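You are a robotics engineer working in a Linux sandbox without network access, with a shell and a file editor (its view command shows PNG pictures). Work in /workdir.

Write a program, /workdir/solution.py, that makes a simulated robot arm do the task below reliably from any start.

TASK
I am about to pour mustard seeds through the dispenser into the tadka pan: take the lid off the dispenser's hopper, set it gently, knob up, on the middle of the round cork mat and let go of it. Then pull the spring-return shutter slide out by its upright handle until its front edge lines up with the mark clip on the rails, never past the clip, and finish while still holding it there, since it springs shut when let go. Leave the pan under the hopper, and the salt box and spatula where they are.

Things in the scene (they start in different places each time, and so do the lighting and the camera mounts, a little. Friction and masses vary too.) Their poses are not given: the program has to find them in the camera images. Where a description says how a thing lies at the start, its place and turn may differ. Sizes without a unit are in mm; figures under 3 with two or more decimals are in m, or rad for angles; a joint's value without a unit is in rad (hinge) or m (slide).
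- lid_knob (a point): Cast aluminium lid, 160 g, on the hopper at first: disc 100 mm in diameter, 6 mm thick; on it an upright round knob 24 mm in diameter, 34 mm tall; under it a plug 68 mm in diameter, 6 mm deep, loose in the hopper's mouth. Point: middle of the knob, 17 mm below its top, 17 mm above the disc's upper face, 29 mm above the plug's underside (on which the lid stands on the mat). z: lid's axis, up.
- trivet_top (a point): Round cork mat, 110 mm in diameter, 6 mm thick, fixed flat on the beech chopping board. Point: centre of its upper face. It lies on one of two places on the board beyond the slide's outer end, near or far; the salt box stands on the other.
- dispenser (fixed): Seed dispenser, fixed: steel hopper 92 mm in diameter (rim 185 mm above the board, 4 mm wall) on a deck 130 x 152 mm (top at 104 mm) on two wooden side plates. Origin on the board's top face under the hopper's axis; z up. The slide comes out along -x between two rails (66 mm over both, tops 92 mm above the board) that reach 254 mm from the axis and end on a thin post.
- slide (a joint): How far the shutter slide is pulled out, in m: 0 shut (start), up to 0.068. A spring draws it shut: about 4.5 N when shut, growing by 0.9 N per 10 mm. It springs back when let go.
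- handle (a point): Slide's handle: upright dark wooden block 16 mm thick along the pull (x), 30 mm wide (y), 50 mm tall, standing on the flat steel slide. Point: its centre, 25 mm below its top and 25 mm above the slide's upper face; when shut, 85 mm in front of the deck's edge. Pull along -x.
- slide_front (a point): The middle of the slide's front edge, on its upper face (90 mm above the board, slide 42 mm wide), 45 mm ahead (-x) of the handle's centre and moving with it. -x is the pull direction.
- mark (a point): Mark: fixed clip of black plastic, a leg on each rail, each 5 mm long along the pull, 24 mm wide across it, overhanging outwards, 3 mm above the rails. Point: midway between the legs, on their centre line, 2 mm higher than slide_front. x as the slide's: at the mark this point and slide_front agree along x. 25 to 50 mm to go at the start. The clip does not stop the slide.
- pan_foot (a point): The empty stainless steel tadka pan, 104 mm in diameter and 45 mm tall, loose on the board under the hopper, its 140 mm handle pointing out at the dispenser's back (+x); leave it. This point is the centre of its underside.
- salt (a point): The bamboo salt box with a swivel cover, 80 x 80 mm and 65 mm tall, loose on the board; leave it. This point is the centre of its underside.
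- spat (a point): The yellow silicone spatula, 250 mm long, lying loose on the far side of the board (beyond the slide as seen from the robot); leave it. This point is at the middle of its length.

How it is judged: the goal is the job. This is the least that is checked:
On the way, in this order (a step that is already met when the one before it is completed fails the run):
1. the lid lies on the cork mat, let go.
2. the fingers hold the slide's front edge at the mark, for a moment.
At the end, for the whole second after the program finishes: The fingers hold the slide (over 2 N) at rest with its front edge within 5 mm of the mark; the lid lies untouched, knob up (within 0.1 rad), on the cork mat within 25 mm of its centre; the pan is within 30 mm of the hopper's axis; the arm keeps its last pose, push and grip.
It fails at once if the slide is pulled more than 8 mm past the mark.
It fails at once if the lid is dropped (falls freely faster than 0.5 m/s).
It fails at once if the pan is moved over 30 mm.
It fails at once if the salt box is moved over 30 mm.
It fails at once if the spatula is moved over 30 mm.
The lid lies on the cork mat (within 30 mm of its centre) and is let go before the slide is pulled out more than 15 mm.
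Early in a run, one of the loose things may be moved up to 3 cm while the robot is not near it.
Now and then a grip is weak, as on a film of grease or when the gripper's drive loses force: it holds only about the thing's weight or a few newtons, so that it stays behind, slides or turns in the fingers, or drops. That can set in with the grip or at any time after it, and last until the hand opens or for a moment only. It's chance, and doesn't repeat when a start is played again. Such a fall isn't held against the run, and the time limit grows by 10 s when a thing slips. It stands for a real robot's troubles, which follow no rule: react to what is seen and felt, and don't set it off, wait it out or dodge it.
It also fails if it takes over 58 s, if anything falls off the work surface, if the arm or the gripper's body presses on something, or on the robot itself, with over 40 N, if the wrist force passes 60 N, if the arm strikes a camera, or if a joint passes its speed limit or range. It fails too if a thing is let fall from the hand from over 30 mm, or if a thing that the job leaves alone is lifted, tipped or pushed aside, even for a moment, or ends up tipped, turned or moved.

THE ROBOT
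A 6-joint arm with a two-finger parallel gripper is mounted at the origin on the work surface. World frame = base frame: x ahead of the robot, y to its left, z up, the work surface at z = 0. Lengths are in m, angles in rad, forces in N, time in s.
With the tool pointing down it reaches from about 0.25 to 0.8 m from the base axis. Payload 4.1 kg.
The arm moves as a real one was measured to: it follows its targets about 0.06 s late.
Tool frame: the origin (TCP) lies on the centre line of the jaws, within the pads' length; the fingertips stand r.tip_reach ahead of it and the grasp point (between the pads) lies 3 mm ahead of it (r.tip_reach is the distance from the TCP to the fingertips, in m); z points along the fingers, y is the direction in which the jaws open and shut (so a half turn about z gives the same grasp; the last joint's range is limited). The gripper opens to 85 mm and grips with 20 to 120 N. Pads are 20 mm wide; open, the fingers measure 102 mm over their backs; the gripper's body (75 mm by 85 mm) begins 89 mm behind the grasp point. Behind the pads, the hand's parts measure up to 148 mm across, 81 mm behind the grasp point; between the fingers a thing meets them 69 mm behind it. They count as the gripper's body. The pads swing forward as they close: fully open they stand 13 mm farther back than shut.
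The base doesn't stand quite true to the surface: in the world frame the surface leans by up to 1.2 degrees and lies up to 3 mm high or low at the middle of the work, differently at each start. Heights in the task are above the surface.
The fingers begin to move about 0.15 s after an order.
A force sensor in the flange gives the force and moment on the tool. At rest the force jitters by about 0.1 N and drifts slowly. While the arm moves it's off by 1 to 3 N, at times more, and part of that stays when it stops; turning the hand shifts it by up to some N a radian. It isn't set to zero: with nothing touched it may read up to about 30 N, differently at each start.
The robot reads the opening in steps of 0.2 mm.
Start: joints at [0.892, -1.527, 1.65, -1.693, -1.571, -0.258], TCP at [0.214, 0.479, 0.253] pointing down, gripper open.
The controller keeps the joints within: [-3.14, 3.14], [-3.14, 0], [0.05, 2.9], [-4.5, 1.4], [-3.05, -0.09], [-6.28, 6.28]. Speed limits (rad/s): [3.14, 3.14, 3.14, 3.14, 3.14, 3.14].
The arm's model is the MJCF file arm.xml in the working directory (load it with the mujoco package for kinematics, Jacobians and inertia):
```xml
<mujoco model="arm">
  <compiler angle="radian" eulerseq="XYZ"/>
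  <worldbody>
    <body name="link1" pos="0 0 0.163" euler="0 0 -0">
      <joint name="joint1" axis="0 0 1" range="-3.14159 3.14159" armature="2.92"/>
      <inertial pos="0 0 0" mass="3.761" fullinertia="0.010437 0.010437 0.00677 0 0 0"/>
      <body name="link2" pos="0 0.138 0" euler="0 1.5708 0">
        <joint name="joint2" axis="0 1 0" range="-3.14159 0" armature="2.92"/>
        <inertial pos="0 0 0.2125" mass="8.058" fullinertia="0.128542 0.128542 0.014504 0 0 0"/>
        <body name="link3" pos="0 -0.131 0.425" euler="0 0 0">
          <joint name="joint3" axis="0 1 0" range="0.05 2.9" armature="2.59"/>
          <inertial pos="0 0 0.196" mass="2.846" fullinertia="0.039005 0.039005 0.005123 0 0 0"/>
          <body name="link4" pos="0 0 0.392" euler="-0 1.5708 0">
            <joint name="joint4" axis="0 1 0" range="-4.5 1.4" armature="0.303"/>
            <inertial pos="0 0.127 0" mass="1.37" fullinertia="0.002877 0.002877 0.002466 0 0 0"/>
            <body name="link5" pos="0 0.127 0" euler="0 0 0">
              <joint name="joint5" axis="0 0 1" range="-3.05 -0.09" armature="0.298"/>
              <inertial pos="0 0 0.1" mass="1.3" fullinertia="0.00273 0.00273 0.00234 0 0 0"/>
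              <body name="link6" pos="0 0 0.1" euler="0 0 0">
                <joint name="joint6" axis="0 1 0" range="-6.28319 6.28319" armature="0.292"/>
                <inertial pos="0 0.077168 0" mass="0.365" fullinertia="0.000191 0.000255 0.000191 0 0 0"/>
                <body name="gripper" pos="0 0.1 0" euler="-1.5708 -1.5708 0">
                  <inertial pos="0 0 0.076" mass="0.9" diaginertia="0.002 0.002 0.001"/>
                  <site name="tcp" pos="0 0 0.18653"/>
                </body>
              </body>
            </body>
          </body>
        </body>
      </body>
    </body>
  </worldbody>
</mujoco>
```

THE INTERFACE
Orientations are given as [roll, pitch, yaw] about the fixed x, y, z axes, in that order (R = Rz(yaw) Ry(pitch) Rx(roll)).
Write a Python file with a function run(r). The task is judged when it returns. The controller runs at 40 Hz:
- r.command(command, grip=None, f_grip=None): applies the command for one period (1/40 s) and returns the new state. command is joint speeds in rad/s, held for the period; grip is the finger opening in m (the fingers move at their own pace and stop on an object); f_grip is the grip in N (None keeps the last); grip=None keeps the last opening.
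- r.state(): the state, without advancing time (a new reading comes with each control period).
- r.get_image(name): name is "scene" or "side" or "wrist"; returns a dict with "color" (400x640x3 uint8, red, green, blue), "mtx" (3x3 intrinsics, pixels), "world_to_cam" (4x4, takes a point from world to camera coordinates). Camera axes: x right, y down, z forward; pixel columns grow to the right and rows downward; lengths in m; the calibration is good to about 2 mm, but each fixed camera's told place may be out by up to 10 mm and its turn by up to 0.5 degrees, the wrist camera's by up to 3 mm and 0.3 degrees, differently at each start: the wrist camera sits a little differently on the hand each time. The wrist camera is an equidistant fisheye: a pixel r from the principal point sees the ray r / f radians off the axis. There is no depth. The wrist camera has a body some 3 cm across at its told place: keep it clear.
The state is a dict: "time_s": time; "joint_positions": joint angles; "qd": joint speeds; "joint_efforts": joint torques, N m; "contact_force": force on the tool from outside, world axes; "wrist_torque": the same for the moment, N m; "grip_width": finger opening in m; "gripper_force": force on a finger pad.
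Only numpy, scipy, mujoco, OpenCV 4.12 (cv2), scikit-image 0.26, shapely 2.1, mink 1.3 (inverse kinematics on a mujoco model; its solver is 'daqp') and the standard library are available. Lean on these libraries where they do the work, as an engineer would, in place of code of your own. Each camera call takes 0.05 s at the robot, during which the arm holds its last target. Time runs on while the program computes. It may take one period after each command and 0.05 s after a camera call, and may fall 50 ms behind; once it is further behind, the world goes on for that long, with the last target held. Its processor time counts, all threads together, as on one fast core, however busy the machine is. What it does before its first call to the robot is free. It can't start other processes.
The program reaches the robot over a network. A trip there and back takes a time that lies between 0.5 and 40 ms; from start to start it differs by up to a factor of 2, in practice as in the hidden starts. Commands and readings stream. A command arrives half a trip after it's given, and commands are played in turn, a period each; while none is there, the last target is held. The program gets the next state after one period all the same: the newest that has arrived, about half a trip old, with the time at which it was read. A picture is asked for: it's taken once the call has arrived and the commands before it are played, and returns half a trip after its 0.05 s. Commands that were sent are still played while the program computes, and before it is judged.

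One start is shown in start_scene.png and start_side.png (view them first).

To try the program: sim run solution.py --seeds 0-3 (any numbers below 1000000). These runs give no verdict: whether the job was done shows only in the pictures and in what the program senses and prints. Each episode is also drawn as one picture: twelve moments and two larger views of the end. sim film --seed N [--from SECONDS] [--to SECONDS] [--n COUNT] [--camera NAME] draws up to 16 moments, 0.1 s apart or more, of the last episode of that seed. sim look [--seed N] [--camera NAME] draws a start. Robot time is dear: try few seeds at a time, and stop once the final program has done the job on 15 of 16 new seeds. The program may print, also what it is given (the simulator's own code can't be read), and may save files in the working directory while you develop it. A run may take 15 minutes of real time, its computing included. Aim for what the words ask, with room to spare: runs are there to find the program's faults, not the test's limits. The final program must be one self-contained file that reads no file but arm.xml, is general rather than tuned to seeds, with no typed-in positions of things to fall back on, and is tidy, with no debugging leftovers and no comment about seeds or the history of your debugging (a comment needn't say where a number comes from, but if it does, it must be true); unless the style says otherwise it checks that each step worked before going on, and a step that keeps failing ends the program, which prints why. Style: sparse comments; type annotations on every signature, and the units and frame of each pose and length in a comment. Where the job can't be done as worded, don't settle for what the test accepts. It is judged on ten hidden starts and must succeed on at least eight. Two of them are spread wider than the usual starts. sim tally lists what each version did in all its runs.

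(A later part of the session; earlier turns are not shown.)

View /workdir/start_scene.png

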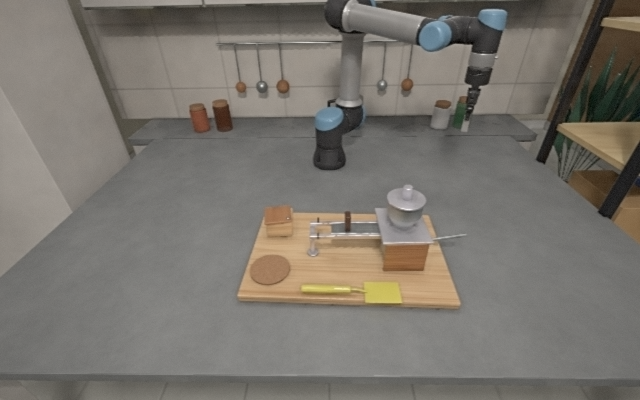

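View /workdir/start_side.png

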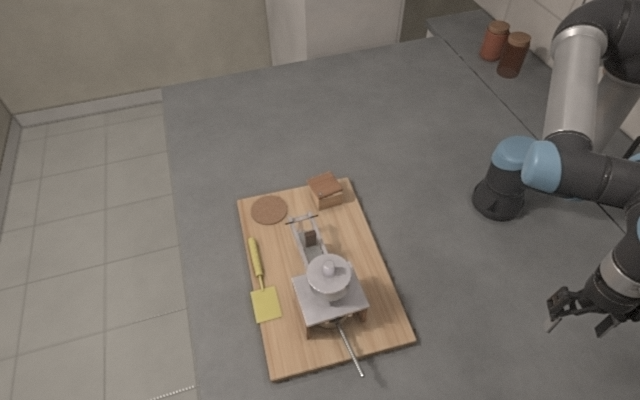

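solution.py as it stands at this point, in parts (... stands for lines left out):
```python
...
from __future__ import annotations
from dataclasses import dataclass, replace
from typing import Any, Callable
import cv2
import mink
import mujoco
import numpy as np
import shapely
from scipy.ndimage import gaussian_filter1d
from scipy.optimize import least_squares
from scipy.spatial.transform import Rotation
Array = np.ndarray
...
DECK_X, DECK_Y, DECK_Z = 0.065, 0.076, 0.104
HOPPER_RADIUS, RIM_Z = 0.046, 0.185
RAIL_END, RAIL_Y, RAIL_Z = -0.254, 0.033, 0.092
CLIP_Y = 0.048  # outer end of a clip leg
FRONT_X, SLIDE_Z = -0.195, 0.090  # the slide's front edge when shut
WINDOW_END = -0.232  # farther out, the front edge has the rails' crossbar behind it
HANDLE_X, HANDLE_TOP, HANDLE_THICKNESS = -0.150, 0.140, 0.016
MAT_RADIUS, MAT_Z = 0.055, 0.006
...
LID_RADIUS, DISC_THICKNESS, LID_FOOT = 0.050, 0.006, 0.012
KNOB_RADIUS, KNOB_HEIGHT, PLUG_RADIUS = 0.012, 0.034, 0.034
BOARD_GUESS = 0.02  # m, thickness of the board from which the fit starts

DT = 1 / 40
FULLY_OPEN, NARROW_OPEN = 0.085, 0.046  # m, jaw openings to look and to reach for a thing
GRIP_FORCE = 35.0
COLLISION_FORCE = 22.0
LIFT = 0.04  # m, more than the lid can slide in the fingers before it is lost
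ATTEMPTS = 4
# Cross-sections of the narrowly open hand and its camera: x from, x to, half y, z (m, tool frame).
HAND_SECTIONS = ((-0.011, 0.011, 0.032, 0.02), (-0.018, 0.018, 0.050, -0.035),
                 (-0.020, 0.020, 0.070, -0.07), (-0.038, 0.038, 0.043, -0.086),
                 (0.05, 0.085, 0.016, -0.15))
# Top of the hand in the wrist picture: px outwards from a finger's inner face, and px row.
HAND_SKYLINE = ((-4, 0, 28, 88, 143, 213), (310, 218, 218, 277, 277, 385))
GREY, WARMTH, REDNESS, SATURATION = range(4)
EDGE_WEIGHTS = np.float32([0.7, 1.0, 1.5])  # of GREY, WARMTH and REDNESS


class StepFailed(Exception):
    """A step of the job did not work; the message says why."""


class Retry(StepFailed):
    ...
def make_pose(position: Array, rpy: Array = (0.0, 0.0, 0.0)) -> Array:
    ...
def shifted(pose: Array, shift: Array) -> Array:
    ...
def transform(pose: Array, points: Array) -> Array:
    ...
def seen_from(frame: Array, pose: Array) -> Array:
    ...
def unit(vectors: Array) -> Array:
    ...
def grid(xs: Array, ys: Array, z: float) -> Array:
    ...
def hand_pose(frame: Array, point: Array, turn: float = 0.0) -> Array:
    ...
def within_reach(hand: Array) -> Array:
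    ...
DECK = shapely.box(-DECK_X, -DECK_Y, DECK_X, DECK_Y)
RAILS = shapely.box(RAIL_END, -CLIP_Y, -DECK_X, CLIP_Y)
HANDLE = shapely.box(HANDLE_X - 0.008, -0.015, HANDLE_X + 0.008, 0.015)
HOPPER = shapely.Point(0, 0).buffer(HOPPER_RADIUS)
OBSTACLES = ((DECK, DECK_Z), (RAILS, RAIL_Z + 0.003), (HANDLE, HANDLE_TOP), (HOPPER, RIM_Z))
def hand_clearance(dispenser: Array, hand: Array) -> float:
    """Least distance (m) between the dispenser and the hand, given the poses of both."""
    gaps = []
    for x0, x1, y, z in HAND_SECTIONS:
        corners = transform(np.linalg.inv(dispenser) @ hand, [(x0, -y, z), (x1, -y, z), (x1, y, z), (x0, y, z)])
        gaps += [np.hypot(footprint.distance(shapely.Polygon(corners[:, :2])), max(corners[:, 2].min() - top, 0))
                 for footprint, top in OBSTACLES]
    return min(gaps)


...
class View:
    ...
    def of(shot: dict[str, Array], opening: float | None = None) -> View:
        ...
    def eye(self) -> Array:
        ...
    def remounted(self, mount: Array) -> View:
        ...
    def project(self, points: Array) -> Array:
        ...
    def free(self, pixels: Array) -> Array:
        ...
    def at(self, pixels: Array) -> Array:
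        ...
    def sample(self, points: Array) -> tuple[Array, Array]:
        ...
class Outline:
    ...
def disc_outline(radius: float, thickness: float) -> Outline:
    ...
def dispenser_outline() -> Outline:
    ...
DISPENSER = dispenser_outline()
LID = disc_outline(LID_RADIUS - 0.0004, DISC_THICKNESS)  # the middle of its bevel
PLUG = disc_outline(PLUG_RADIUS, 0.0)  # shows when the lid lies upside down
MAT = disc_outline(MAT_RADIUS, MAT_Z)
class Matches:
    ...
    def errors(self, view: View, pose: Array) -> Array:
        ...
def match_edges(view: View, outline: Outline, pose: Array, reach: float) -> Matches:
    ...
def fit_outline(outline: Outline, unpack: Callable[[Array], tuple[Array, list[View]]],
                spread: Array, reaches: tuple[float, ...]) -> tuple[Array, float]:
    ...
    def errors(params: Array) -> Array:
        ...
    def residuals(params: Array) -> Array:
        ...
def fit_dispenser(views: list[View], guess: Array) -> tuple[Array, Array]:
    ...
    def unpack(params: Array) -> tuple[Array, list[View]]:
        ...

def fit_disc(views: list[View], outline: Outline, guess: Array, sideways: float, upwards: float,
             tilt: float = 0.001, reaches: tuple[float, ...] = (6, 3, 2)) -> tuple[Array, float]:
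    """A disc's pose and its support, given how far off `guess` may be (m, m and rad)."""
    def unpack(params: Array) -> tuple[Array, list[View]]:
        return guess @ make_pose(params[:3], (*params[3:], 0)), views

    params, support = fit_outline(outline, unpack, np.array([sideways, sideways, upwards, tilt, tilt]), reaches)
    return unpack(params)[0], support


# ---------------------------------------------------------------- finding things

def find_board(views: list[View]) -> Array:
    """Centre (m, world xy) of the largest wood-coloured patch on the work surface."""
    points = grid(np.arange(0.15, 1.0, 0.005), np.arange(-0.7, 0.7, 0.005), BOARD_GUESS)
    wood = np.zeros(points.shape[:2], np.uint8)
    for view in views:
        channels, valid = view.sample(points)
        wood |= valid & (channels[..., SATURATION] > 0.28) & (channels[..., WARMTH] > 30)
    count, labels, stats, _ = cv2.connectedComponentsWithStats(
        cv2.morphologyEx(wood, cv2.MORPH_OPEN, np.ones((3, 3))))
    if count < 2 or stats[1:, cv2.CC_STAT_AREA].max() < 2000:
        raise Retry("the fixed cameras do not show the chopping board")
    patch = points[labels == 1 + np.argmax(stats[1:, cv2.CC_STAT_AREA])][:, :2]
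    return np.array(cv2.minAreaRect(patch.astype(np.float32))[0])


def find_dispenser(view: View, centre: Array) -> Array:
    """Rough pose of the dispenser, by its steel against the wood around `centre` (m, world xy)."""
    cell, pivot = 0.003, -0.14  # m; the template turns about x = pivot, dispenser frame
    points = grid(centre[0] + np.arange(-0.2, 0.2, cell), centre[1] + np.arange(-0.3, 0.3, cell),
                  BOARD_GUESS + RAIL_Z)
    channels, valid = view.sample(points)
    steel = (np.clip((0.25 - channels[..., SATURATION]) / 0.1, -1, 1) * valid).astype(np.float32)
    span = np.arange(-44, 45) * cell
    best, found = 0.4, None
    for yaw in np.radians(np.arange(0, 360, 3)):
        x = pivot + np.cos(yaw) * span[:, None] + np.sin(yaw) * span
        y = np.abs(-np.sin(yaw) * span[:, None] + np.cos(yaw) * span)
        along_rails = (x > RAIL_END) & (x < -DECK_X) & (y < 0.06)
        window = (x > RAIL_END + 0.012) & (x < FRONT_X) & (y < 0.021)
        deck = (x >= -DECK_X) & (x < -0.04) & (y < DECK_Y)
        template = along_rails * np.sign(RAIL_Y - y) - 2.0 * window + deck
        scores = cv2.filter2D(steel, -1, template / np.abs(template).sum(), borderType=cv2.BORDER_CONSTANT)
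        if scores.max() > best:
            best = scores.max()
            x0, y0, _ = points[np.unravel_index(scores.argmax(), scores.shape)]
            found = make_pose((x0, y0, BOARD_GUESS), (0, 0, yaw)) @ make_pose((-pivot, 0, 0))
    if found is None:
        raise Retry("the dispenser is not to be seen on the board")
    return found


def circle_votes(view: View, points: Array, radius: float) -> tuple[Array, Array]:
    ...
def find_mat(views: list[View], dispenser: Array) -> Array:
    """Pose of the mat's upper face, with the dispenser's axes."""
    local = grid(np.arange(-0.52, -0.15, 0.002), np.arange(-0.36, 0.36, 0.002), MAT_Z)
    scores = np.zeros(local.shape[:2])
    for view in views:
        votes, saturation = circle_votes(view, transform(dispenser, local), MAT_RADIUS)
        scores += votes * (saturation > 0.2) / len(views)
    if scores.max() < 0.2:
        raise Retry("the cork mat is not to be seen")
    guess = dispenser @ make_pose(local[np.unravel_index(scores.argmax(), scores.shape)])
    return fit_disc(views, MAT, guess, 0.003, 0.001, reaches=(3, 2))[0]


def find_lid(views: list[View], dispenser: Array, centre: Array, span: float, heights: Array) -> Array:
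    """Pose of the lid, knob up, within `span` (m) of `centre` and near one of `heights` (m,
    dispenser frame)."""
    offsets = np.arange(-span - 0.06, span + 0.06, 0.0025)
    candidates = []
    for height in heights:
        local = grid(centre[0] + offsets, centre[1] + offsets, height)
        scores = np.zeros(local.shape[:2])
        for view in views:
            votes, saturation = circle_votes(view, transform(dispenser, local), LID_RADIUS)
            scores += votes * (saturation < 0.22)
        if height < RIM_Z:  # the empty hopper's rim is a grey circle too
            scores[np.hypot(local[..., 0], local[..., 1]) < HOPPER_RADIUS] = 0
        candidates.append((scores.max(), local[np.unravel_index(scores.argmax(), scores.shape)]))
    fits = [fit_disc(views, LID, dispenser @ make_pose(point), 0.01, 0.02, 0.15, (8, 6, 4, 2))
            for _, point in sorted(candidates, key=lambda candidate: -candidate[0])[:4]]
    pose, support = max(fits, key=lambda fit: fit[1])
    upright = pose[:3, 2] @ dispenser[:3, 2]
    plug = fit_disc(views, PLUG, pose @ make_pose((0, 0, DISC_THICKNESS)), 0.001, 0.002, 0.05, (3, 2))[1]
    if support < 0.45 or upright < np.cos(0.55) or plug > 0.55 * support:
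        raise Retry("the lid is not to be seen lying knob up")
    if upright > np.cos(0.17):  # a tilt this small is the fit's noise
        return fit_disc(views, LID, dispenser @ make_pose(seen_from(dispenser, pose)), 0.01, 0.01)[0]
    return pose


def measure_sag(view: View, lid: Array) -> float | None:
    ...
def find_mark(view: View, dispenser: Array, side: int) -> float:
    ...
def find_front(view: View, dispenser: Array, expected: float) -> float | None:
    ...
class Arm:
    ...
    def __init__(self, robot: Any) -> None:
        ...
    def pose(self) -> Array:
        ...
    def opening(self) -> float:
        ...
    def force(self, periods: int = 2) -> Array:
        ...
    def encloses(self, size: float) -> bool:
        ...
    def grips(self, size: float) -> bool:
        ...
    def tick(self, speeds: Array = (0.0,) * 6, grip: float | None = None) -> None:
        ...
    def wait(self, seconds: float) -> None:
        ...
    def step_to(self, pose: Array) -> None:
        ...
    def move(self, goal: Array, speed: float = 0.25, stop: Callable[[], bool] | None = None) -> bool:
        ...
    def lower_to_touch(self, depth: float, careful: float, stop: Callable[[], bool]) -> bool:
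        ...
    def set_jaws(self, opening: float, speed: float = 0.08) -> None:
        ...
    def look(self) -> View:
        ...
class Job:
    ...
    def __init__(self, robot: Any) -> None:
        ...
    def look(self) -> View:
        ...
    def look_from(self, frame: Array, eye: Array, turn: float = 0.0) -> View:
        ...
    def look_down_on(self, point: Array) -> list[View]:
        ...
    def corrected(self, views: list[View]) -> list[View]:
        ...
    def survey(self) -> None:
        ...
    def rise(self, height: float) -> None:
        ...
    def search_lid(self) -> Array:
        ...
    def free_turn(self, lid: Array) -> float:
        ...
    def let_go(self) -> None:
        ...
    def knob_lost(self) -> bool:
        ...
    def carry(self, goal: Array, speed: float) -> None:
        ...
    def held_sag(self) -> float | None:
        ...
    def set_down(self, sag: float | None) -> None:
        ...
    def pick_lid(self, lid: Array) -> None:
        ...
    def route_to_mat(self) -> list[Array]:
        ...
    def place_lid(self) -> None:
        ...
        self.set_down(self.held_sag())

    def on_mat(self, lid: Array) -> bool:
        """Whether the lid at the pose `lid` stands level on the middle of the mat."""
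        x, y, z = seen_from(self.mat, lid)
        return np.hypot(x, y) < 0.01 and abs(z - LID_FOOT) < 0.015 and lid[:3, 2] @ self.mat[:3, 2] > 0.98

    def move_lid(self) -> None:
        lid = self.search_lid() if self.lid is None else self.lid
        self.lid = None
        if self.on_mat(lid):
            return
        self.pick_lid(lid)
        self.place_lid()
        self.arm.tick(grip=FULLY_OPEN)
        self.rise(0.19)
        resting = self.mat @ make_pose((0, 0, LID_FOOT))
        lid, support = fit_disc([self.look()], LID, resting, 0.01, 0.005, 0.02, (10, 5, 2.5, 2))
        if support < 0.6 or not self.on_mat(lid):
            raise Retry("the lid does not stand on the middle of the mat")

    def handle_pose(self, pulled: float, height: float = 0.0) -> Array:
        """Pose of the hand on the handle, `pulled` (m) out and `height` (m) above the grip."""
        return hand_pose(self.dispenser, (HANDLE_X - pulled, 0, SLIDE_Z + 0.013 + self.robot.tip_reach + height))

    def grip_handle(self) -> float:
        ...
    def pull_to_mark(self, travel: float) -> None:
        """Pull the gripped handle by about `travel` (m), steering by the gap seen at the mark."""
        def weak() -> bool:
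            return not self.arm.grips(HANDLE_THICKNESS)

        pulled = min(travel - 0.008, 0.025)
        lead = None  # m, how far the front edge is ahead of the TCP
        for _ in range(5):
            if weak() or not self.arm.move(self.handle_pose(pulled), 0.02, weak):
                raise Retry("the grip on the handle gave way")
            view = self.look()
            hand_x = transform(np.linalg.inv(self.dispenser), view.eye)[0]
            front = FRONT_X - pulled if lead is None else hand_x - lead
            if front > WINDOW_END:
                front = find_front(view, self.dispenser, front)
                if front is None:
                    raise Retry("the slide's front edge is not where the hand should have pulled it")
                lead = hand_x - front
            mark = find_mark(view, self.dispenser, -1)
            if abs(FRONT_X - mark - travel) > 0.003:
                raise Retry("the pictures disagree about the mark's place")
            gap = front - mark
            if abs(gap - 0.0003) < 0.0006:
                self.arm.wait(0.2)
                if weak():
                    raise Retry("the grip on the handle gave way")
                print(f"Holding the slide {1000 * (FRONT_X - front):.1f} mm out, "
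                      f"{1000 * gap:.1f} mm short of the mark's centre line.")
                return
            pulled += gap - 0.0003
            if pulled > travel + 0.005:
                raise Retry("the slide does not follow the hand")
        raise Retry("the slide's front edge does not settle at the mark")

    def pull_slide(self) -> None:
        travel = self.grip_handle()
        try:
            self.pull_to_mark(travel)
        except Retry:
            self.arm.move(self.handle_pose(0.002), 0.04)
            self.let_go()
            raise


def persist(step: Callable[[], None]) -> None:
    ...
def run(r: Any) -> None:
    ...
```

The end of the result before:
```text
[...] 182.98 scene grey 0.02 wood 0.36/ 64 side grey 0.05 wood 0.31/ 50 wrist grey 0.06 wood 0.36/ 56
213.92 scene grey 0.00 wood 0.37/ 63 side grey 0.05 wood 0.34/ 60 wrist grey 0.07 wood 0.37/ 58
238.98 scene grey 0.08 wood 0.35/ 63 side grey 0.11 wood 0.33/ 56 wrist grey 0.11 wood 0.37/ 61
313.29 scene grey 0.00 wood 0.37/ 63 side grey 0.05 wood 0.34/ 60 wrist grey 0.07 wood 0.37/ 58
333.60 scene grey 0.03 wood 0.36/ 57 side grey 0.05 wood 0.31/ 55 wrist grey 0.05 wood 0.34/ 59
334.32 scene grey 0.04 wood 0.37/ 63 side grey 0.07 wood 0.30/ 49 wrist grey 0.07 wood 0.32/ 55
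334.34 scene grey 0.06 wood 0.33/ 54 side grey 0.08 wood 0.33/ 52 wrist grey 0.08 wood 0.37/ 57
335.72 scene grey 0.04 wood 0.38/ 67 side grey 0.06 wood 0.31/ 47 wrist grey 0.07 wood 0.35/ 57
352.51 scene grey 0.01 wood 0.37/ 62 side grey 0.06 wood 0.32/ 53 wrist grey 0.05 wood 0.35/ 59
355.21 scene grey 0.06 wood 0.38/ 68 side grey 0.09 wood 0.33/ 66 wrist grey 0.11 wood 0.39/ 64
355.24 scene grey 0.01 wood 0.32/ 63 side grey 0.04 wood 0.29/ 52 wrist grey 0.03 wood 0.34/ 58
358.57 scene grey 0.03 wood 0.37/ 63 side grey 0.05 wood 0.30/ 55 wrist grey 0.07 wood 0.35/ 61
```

```bash
cd /workdir; python - <<'E'
s=open('solution.py').read()
def rep(a,b):
    global s
    assert s.count(a)==1,(s.count(a),a); s=s.replace(a,b)
rep("EDGE_WEIGHTS = np","WOOD_SATURATION = 0.21  # wood and cork lie above it, steel and the work surface below\nEDGE_WEIGHTS = np")
rep("(channels[..., SATURATION] > 0.28) & (channels[..., WARMTH] > 30)","(channels[..., SATURATION] > WOOD_SATURATION) & (channels[..., WARMTH] > 25)")
rep("    steel = (np.clip((0.25 - channels[..., SATURATION]) / 0.1, -1, 1) * valid).astype(np.float32)","    steel = np.clip((WOOD_SATURATION - channels[..., SATURATION]) / 0.08, -1, 1) * valid")
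rep("(saturation > 0.2)","(saturation > WOOD_SATURATION)")
rep("(saturation < 0.22)","(saturation < WOOD_SATURATION)")
rep("support < 0.45 or upright","support < 0.5 or upright")
rep('''        return hand_pose(self.dispenser, (HANDLE_X - pulled, 0, SLIDE_Z + 0.013 + self.robot.tip_reach + height))''','''        fingertips = SLIDE_Z + 0.013 + height
        return hand_pose(self.dispenser, (HANDLE_X - pulled, 0, fingertips + self.robot.tip_reach))''')
rep('''        corners = transform(np.linalg.inv(dispenser) @ hand, [(x0, -y, z), (x1, -y, z), (x1, y, z), (x0, y, z)])
        gaps += [np.hypot(footprint.distance(shapely.Polygon(corners[:, :2])), max(corners[:, 2].min() - top, 0))
                 for footprint, top in OBSTACLES]''','''        corners = transform(np.linalg.inv(dispenser) @ hand,
                            [(x0, -y, z), (x1, -y, z), (x1, y, z), (x0, y, z)])
        section, lowest = shapely.Polygon(corners[:, :2]), corners[:, 2].min()
        gaps += [np.hypot(footprint.distance(section), max(lowest - top, 0)) for footprint, top in OBSTACLES]''')
rep('''    params, support = fit_outline(outline, unpack, np.array([sideways, sideways, upwards, tilt, tilt]), reaches)''','''    spread = np.array([sideways, sideways, upwards, tilt, tilt])
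    params, support = fit_outline(outline, unpack, spread, reaches)''')
rep("# m, how far the front edge is ahead of the TCP","# m, how far the front edge is ahead of the camera")
rep('''            gap = front - mark
            if abs(gap - 0.0003) < 0.0006:''','''            gap = front - mark
            if abs(gap - STOP_SHORT) < 0.0006:''')
rep("pulled += gap - 0.0003","pulled += gap - STOP_SHORT")
rep("ATTEMPTS = 4\n","STOP_SHORT = 0.0003  # m, aim for the front edge before the mark's centre line\nATTEMPTS = 4\n")
rep('''    def move_lid(self) -> None:
''','''    def move_lid(self) -> None:
        """Bring the lid from wherever it lies to the mat and see that it stands there."""
''')
rep('''    def pull_slide(self) -> None:
''','''    def pull_slide(self) -> None:
        """Hold the slide at the mark; after a fault, ease it shut before letting go."""
''')
rep('''    """Pose of the lid, knob up, within `span` (m) of `centre` and near one of `heights` (m,
    dispenser frame)."""''','''    """Pose of the lid, knob up, within `span` (m) of `centre` (xy) and near one of `heights`
    (both m, dispenser frame)."""''')
open('solution.py','w').write(s)
E
python marg.py data/r_17992220[5]*.pkl data/r_17992223[35]*.pkl | grep '^data'; awk 'length>110' solution.py; sed -n '/^class Job/,$p' solution.py
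```

```text
data/r_1799222057.10.pkl D [533.2  94.1  26. ] coarse [ 4.1  4.2 -6. ] mount [-0.8  0.6  0.1 -1.5 -0.2 -2.9] 
data/r_1799222057.42.pkl D [687.   60.5  21.6] coarse [ 3.4 -3.2 -1.6] mount [ 0.  -0.8 -0.2  0.9 -0.1 -0.8] 
data/r_1799222058.02.pkl D [634.6 287.3  22.7] coarse [ 5.8 -0.2 -2.7] mount [-1.3  1.2  0.3 -1.   0.2  0.5] 
data/r_1799222058.93.pkl D [571.2 244.   29. ] coarse [ 3.4  3.9 -9. ] mount [-0.2  0.6  0.1 -1.2  0.7 -2.7] 
data/r_1799222333.60.pkl D [492.8 144.8  27.9] coarse [ 1.7 -1.2 -7.9] mount [-0.8 -0.7 -0.2  0.7 -0.3 -0.5] 
data/r_1799222334.32.pkl D [585.2 128.8  24. ] coarse [ 7.1 -1.2 -4.1] mount [-3.   0.4  0.1 -1.3 -1.8 -0.8] 
data/r_1799222334.34.pkl D [554.7 139.3  28. ] coarse [ 1.7 -0.6 -8. ] mount [-0.4  1.4  0.3 -1.1  0.3 -0.2] 
data/r_1799222335.72.pkl D [624.7 241.8  24.8] coarse [ 4.4  8.  -4.8] mount [-1.2  1.7  0.4 -1.7  0.8 -0.6] 
data/r_1799222352.51.pkl D [471.2  10.2  21.9] coarse [ 5.3  4.3 -1.9] mount [-1.8  0.6  0.1  0.3 -1.   0.7] 
data/r_1799222355.21.pkl D [572.8 223.3  23.4] coarse [ 4.2 -2.5 -3.4] mount [-0.4 -0.6 -0.1 -0.   1.6 -1.3] 
data/r_1799222355.24.pkl D [445.2 151.7  20.8] coarse [ 4.4 -4.3 -0.8] mount [ 0.   0.6  0.1 -0.8  1.  -2.4] 
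data/r_1799222358.57.pkl D [567.4 265.8  21.9] coarse [ 4.8  2.7 -1.8] mount [-1.   0.7  0.2 -1.3  0.8 -1.6] 
class Job:
    """The steps of the task and what has been found so far."""

    def __init__(self, robot: Any) -> None:
        self.robot = robot
        self.arm = Arm(robot)
        self.eye = transform(np.linalg.inv(self.arm.pose), self.arm.look().eye)  # m, tool frame
        self.knob_grip = robot.tip_reach + 0.007  # m, height of the TCP in the lid frame
        self.mount = np.zeros(6)  # see View.remounted
        self.survey_views: list[View] = []
        self.board = self.dispenser = self.mat = np.eye(4)  # poses, set by survey()
        self.lid: Array | None = None  # pose, while it is known
        self.lid_hint = np.zeros(2)  # m, dispenser frame: where to look for the lid

    def look(self) -> View:
        return self.arm.look().remounted(self.mount)

    def look_from(self, frame: Array, eye: Array, turn: float = 0.0) -> View:
        """A raw view with the camera at `eye` (m, in `frame`) and the hand turned by `turn` (rad)."""
        self.arm.move(within_reach(hand_pose(frame, eye, turn) @ make_pose(-self.eye)))
        return self.arm.look()

    def look_down_on(self, point: Array) -> list[View]:
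        """A stereo pair of raw views of `point` (m, xy in the dispenser frame), from above the lid."""
        return [self.look_from(self.dispenser, (point[0] + aside, point[1] - 0.01, 0.425))
                for aside in (-0.06, 0.06)]

    def corrected(self, views: list[View]) -> list[View]:
        return [view.remounted(self.mount) for view in views]

    def survey(self) -> None:
        """Find the dispenser and the mat, and the camera's true mount from views with the hand turned."""
        centre = find_board([View.of(self.robot.get_image(name)) for name in ("scene", "side")])
        self.board = make_pose((*centre, BOARD_GUESS), (0, 0, np.pi / 2))
        views = [self.look_from(self.board, (0, 0, 0.5))]
        self.dispenser = find_dispenser(views[0], centre)
        views.append(self.look_from(self.dispenser, (-0.28, 0, 0.44), turn=-1.3))
        views.append(self.look_from(self.dispenser, (-0.17, 0, 0.425), turn=-0.6))
        views += self.look_down_on((0, 0))
        self.dispenser, self.mount = fit_dispenser(views, self.dispenser)
        self.survey_views = views
        self.mat = find_mat(self.corrected(views[:3]), self.dispenser)
        self.lid = find_lid(self.corrected(views[3:]), self.dispenser, (0, 0), 0.04,
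                            RIM_Z + DISC_THICKNESS + np.array([0, 0.006]))

    def rise(self, height: float) -> None:
        """Take the empty hand up to `height` (m, dispenser frame), then open it fully."""
        climb = height - seen_from(self.dispenser, self.arm.pose)[2]
        if climb > 0:
            self.arm.move(within_reach(shifted(self.arm.pose, (0, 0, climb))))
        self.arm.tick(grip=FULLY_OPEN)

    def search_lid(self) -> Array:
        """The lid's pose, wherever it has come to rest near the hint."""
        self.rise(0.26)
        heights = np.arange(-0.015, 0.21, 0.016)
        views = self.corrected(self.look_down_on(self.lid_hint))
        try:
            return find_lid(views, self.dispenser, self.lid_hint, 0.09, heights)
        except Retry:
            overview = self.look_from(self.board, (0, 0, 0.5))
            aside = self.look_from(self.board, (-0.12, -0.05, 0.5))
            rough = find_lid(self.corrected([overview, aside]), self.dispenser,
                             seen_from(self.dispenser, self.board), 0.32, heights[::2])
            self.lid_hint = seen_from(self.dispenser, rough)[:2]
            views = self.corrected(self.look_down_on(self.lid_hint))
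            return find_lid(views, self.dispenser, self.lid_hint, 0.03, heights)

    def free_turn(self, lid: Array) -> float:
        """The least turn (rad) of the hand that keeps it off the dispenser with the lid at `lid`."""
        turns = np.radians(np.arange(-150, 151, 30))
        gaps = np.array([hand_clearance(self.dispenser, hand_pose(lid, (0, 0, self.knob_grip), turn))
                         for turn in turns])
        if gaps.max() < 0.003:
            raise StepFailed("the hand cannot reach the lid's knob so close to the dispenser")
        return turns[np.argmax(np.minimum(gaps, 0.02) - 0.002 * np.abs(turns))]

    def let_go(self) -> None:
        """Open the jaws and draw the fingers back past the knob or the handle."""
        self.arm.set_jaws(NARROW_OPEN, speed=0.05)
        self.arm.move(self.arm.pose @ make_pose((0, 0, -0.045)), 0.1)

    def knob_lost(self) -> bool:
        return self.arm.opening < KNOB_RADIUS

    def carry(self, goal: Array, speed: float) -> None:
        """Move the held lid to the pose `goal` of the hand, noting where it falls if it does."""
        if not self.arm.move(goal, speed, self.knob_lost):
            self.lid_hint = seen_from(self.dispenser, self.arm.pose)[:2]
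            raise Retry("the lid slipped out of the fingers")

    def held_sag(self) -> float | None:
        """How far (m) the lid has slid down in the fingers; None if the picture does not tell."""
        return measure_sag(self.look(), self.arm.pose @ make_pose((0, 0, self.knob_grip), (np.pi, 0, 0)))

    def set_down(self, sag: float | None) -> None:
        """Stand the lid, which hovers by LIFT less its `sag` (m), and let go of it."""
        self.lid_hint = seen_from(self.dispenser, self.arm.pose)[:2]
        careful = LIFT - 0.006 - (0.01 if sag is None else max(sag, 0))
        if not self.arm.lower_to_touch(LIFT + 0.018, careful, self.knob_lost) and not self.knob_lost():
            raise StepFailed("the lid touches nothing where it should stand")
        self.let_go()

    def pick_lid(self, lid: Array) -> None:
        """Grip the knob of the lid at the pose `lid` and lift it just clear."""
        grasp = hand_pose(lid, (0, 0, self.knob_grip), self.free_turn(lid))
        above = grasp @ make_pose((0, 0, -0.045))
        self.lid_hint = seen_from(self.dispenser, lid)[:2]
        self.arm.tick(grip=NARROW_OPEN)
        if self.arm.pose[2, 3] > above[2, 3] + 0.02:
            self.arm.move(shifted(above, (0, 0, self.arm.pose[2, 3] - above[2, 3])))
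        self.arm.move(above)
        seen, support = fit_disc([self.look()], LID, lid, 0.003, 0.001)
        if support < 0.35 or np.linalg.norm(seen_from(lid, seen)) > 0.005:
            raise Retry("the lid is no longer where it was seen")
        self.arm.move(grasp, 0.06)
        self.arm.set_jaws(0.01)
        seated = self.held_sag()
        if not self.arm.grips(2 * KNOB_RADIUS):
            self.let_go()
            raise Retry("the fingers got no firm grip on the knob")
        self.carry(shifted(grasp, (0, 0, LIFT)), 0.05)
        sag = self.held_sag()
        slid = seated is not None and sag is not None and sag - seated > 0.006
        if slid or not self.arm.grips(2 * KNOB_RADIUS):
            self.set_down(sag)
            raise Retry("the grip on the lid gave way")

    def route_to_mat(self) -> list[Array]:
        """Waypoints (m, dispenser frame) of the lid's underside, over bare board where possible."""
        here = seen_from(self.dispenser, self.arm.pose) - (0, 0, self.knob_grip + LID_FOOT)
        mat = seen_from(self.dispenser, self.mat)
        over_mat = np.array([*mat[:2], 0.135])  # clears the rails and the salt box
        if np.hypot(*(here - mat)[:2]) < 0.06:
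            return []
        if here[2] > RIM_Z:
            side = np.sign(mat[1] if abs(mat[1]) > 0.06 else seen_from(self.dispenser, self.board)[1])
            route = [np.array([-0.13, side * 0.105, here[2]]), over_mat]
            if shapely.LineString(route).distance(RAILS) < LID_RADIUS - 0.01:
                route.insert(1, np.array([RAIL_END - 0.04, side * 0.09, over_mat[2]]))
            return route
        path = shapely.LineString([here[:2], mat[:2]])
        if min(path.distance(part) for part in (DECK, HANDLE)) < LID_RADIUS + 0.01:
            over_mat[2] = RIM_Z + 0.035
        route = [here]
        for part, top in OBSTACLES:  # come out from under the dispenser before rising
            link = shapely.shortest_line(part, shapely.Point(route[-1][:2]))
            if here[2] < top and 0 < link.length < LID_RADIUS + 0.008:
                outwards = unit(np.diff(link.coords, axis=0)[0]) * (LID_RADIUS + 0.008 - link.length)
                route.append(route[-1] + (*outwards, 0))
        return route[1:] + [np.array([*route[-1][:2], max(over_mat[2], here[2])]), over_mat]

    def place_lid(self) -> None:
        """Carry the held lid to the mat and stand it there."""
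        resting = self.mat @ make_pose((0, 0, LID_FOOT))
        turn = self.free_turn(resting)
        route = self.route_to_mat()
        for index, point in enumerate(route):
            goal = hand_pose(self.dispenser, point + (0, 0, self.knob_grip + LID_FOOT), turn)
            if index < len(route) - 1:
                goal[:3, :3] = self.arm.pose[:3, :3]
                goal = within_reach(goal) if point[2] > HANDLE_TOP + 0.03 else goal
            self.carry(goal, 0.2)
        self.carry(hand_pose(resting, (0, 0, self.knob_grip + LIFT), turn), 0.15)
        self.set_down(self.held_sag())

    def on_mat(self, lid: Array) -> bool:
        """Whether the lid at the pose `lid` stands level on the middle of the mat."""
        x, y, z = seen_from(self.mat, lid)
        return np.hypot(x, y) < 0.01 and abs(z - LID_FOOT) < 0.015 and lid[:3, 2] @ self.mat[:3, 2] > 0.98

    def move_lid(self) -> None:
        """Bring the lid from wherever it lies to the mat and see that it stands there."""
        lid = self.search_lid() if self.lid is None else self.lid
        self.lid = None
        if self.on_mat(lid):
            return
        self.pick_lid(lid)
        self.place_lid()
        self.arm.tick(grip=FULLY_OPEN)
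        self.rise(0.19)
        resting = self.mat @ make_pose((0, 0, LID_FOOT))
        lid, support = fit_disc([self.look()], LID, resting, 0.01, 0.005, 0.02, (10, 5, 2.5, 2))
        if support < 0.6 or not self.on_mat(lid):
            raise Retry("the lid does not stand on the middle of the mat")

    def handle_pose(self, pulled: float, height: float = 0.0) -> Array:
        """Pose of the hand on the handle, `pulled` (m) out and `height` (m) above the grip."""
        fingertips = SLIDE_Z + 0.013 + height
        return hand_pose(self.dispenser, (HANDLE_X - pulled, 0, fingertips + self.robot.tip_reach))

    def grip_handle(self) -> float:
        """Take the handle between the jaws, along the pull; returns the way (m) to the mark."""
        self.rise(0.18)
        view = self.look_from(self.dispenser, (-0.18, 0, 0.35))
        self.dispenser, self.mount = fit_dispenser(self.survey_views + [view], self.dispenser)
        legs = [find_mark(view.remounted(self.mount), self.dispenser, side) for side in (-1, 1)]
        if abs(legs[0] - legs[1]) > 0.002:
            raise Retry("the clip's two legs are not seen in line")
        self.arm.tick(grip=NARROW_OPEN)
        # A little towards the pull, so that closing never presses the slide against its stop.
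        self.arm.move(self.handle_pose(0.002, 0.055))
        self.arm.move(self.handle_pose(0.002), 0.06)
        self.arm.set_jaws(0.005, speed=0.05)
        return FRONT_X - np.mean(legs)

    def pull_to_mark(self, travel: float) -> None:
        """Pull the gripped handle by about `travel` (m), steering by the gap seen at the mark."""
        def weak() -> bool:
            return not self.arm.grips(HANDLE_THICKNESS)

        pulled = min(travel - 0.008, 0.025)
        lead = None  # m, how far the front edge is ahead of the camera
        for _ in range(5):
            if weak() or not self.arm.move(self.handle_pose(pulled), 0.02, weak):
                raise Retry("the grip on the handle gave way")
            view = self.look()
            hand_x = transform(np.linalg.inv(self.dispenser), view.eye)[0]
            front = FRONT_X - pulled if lead is None else hand_x - lead
            if front > WINDOW_END:
                front = find_front(view, self.dispenser, front)
                if front is None:
                    raise Retry("the slide's front edge is not where the hand should have pulled it")
                lead = hand_x - front
            mark = find_mark(view, self.dispenser, -1)
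            if abs(FRONT_X - mark - travel) > 0.003:
                raise Retry("the pictures disagree about the mark's place")
            gap = front - mark
            if abs(gap - STOP_SHORT) < 0.0006:
                self.arm.wait(0.2)
                if weak():
                    raise Retry("the grip on the handle gave way")
                print(f"Holding the slide {1000 * (FRONT_X - front):.1f} mm out, "
                      f"{1000 * gap:.1f} mm short of the mark's centre line.")
                return
            pulled += gap - STOP_SHORT
            if pulled > travel + 0.005:
                raise Retry("the slide does not follow the hand")
        raise Retry("the slide's front edge does not settle at the mark")

    def pull_slide(self) -> None:
        """Hold the slide at the mark; after a fault, ease it shut before letting go."""
        travel = self.grip_handle()
        try:
            self.pull_to_mark(travel)
        except Retry:
            self.arm.move(self.handle_pose(0.002), 0.04)
            self.let_go()
            raise


def persist(step: Callable[[], None]) -> None:
    """Do a step, trying it again after faults that leave the hand empty."""
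    for attempt in range(1, ATTEMPTS + 1):
        try:
            return step()
        except Retry as fault:
            print(f"{step.__name__}, try {attempt}: {fault}.")
    raise StepFailed(f"{step.__name__} failed {ATTEMPTS} times")


def run(r: Any) -> None:
    job = Job(r)
    try:
        for step in (job.survey, job.move_lid, job.pull_slide):
            persist(step)
    except StepFailed as fault:
        print(f"Stopped: {fault}.")
```

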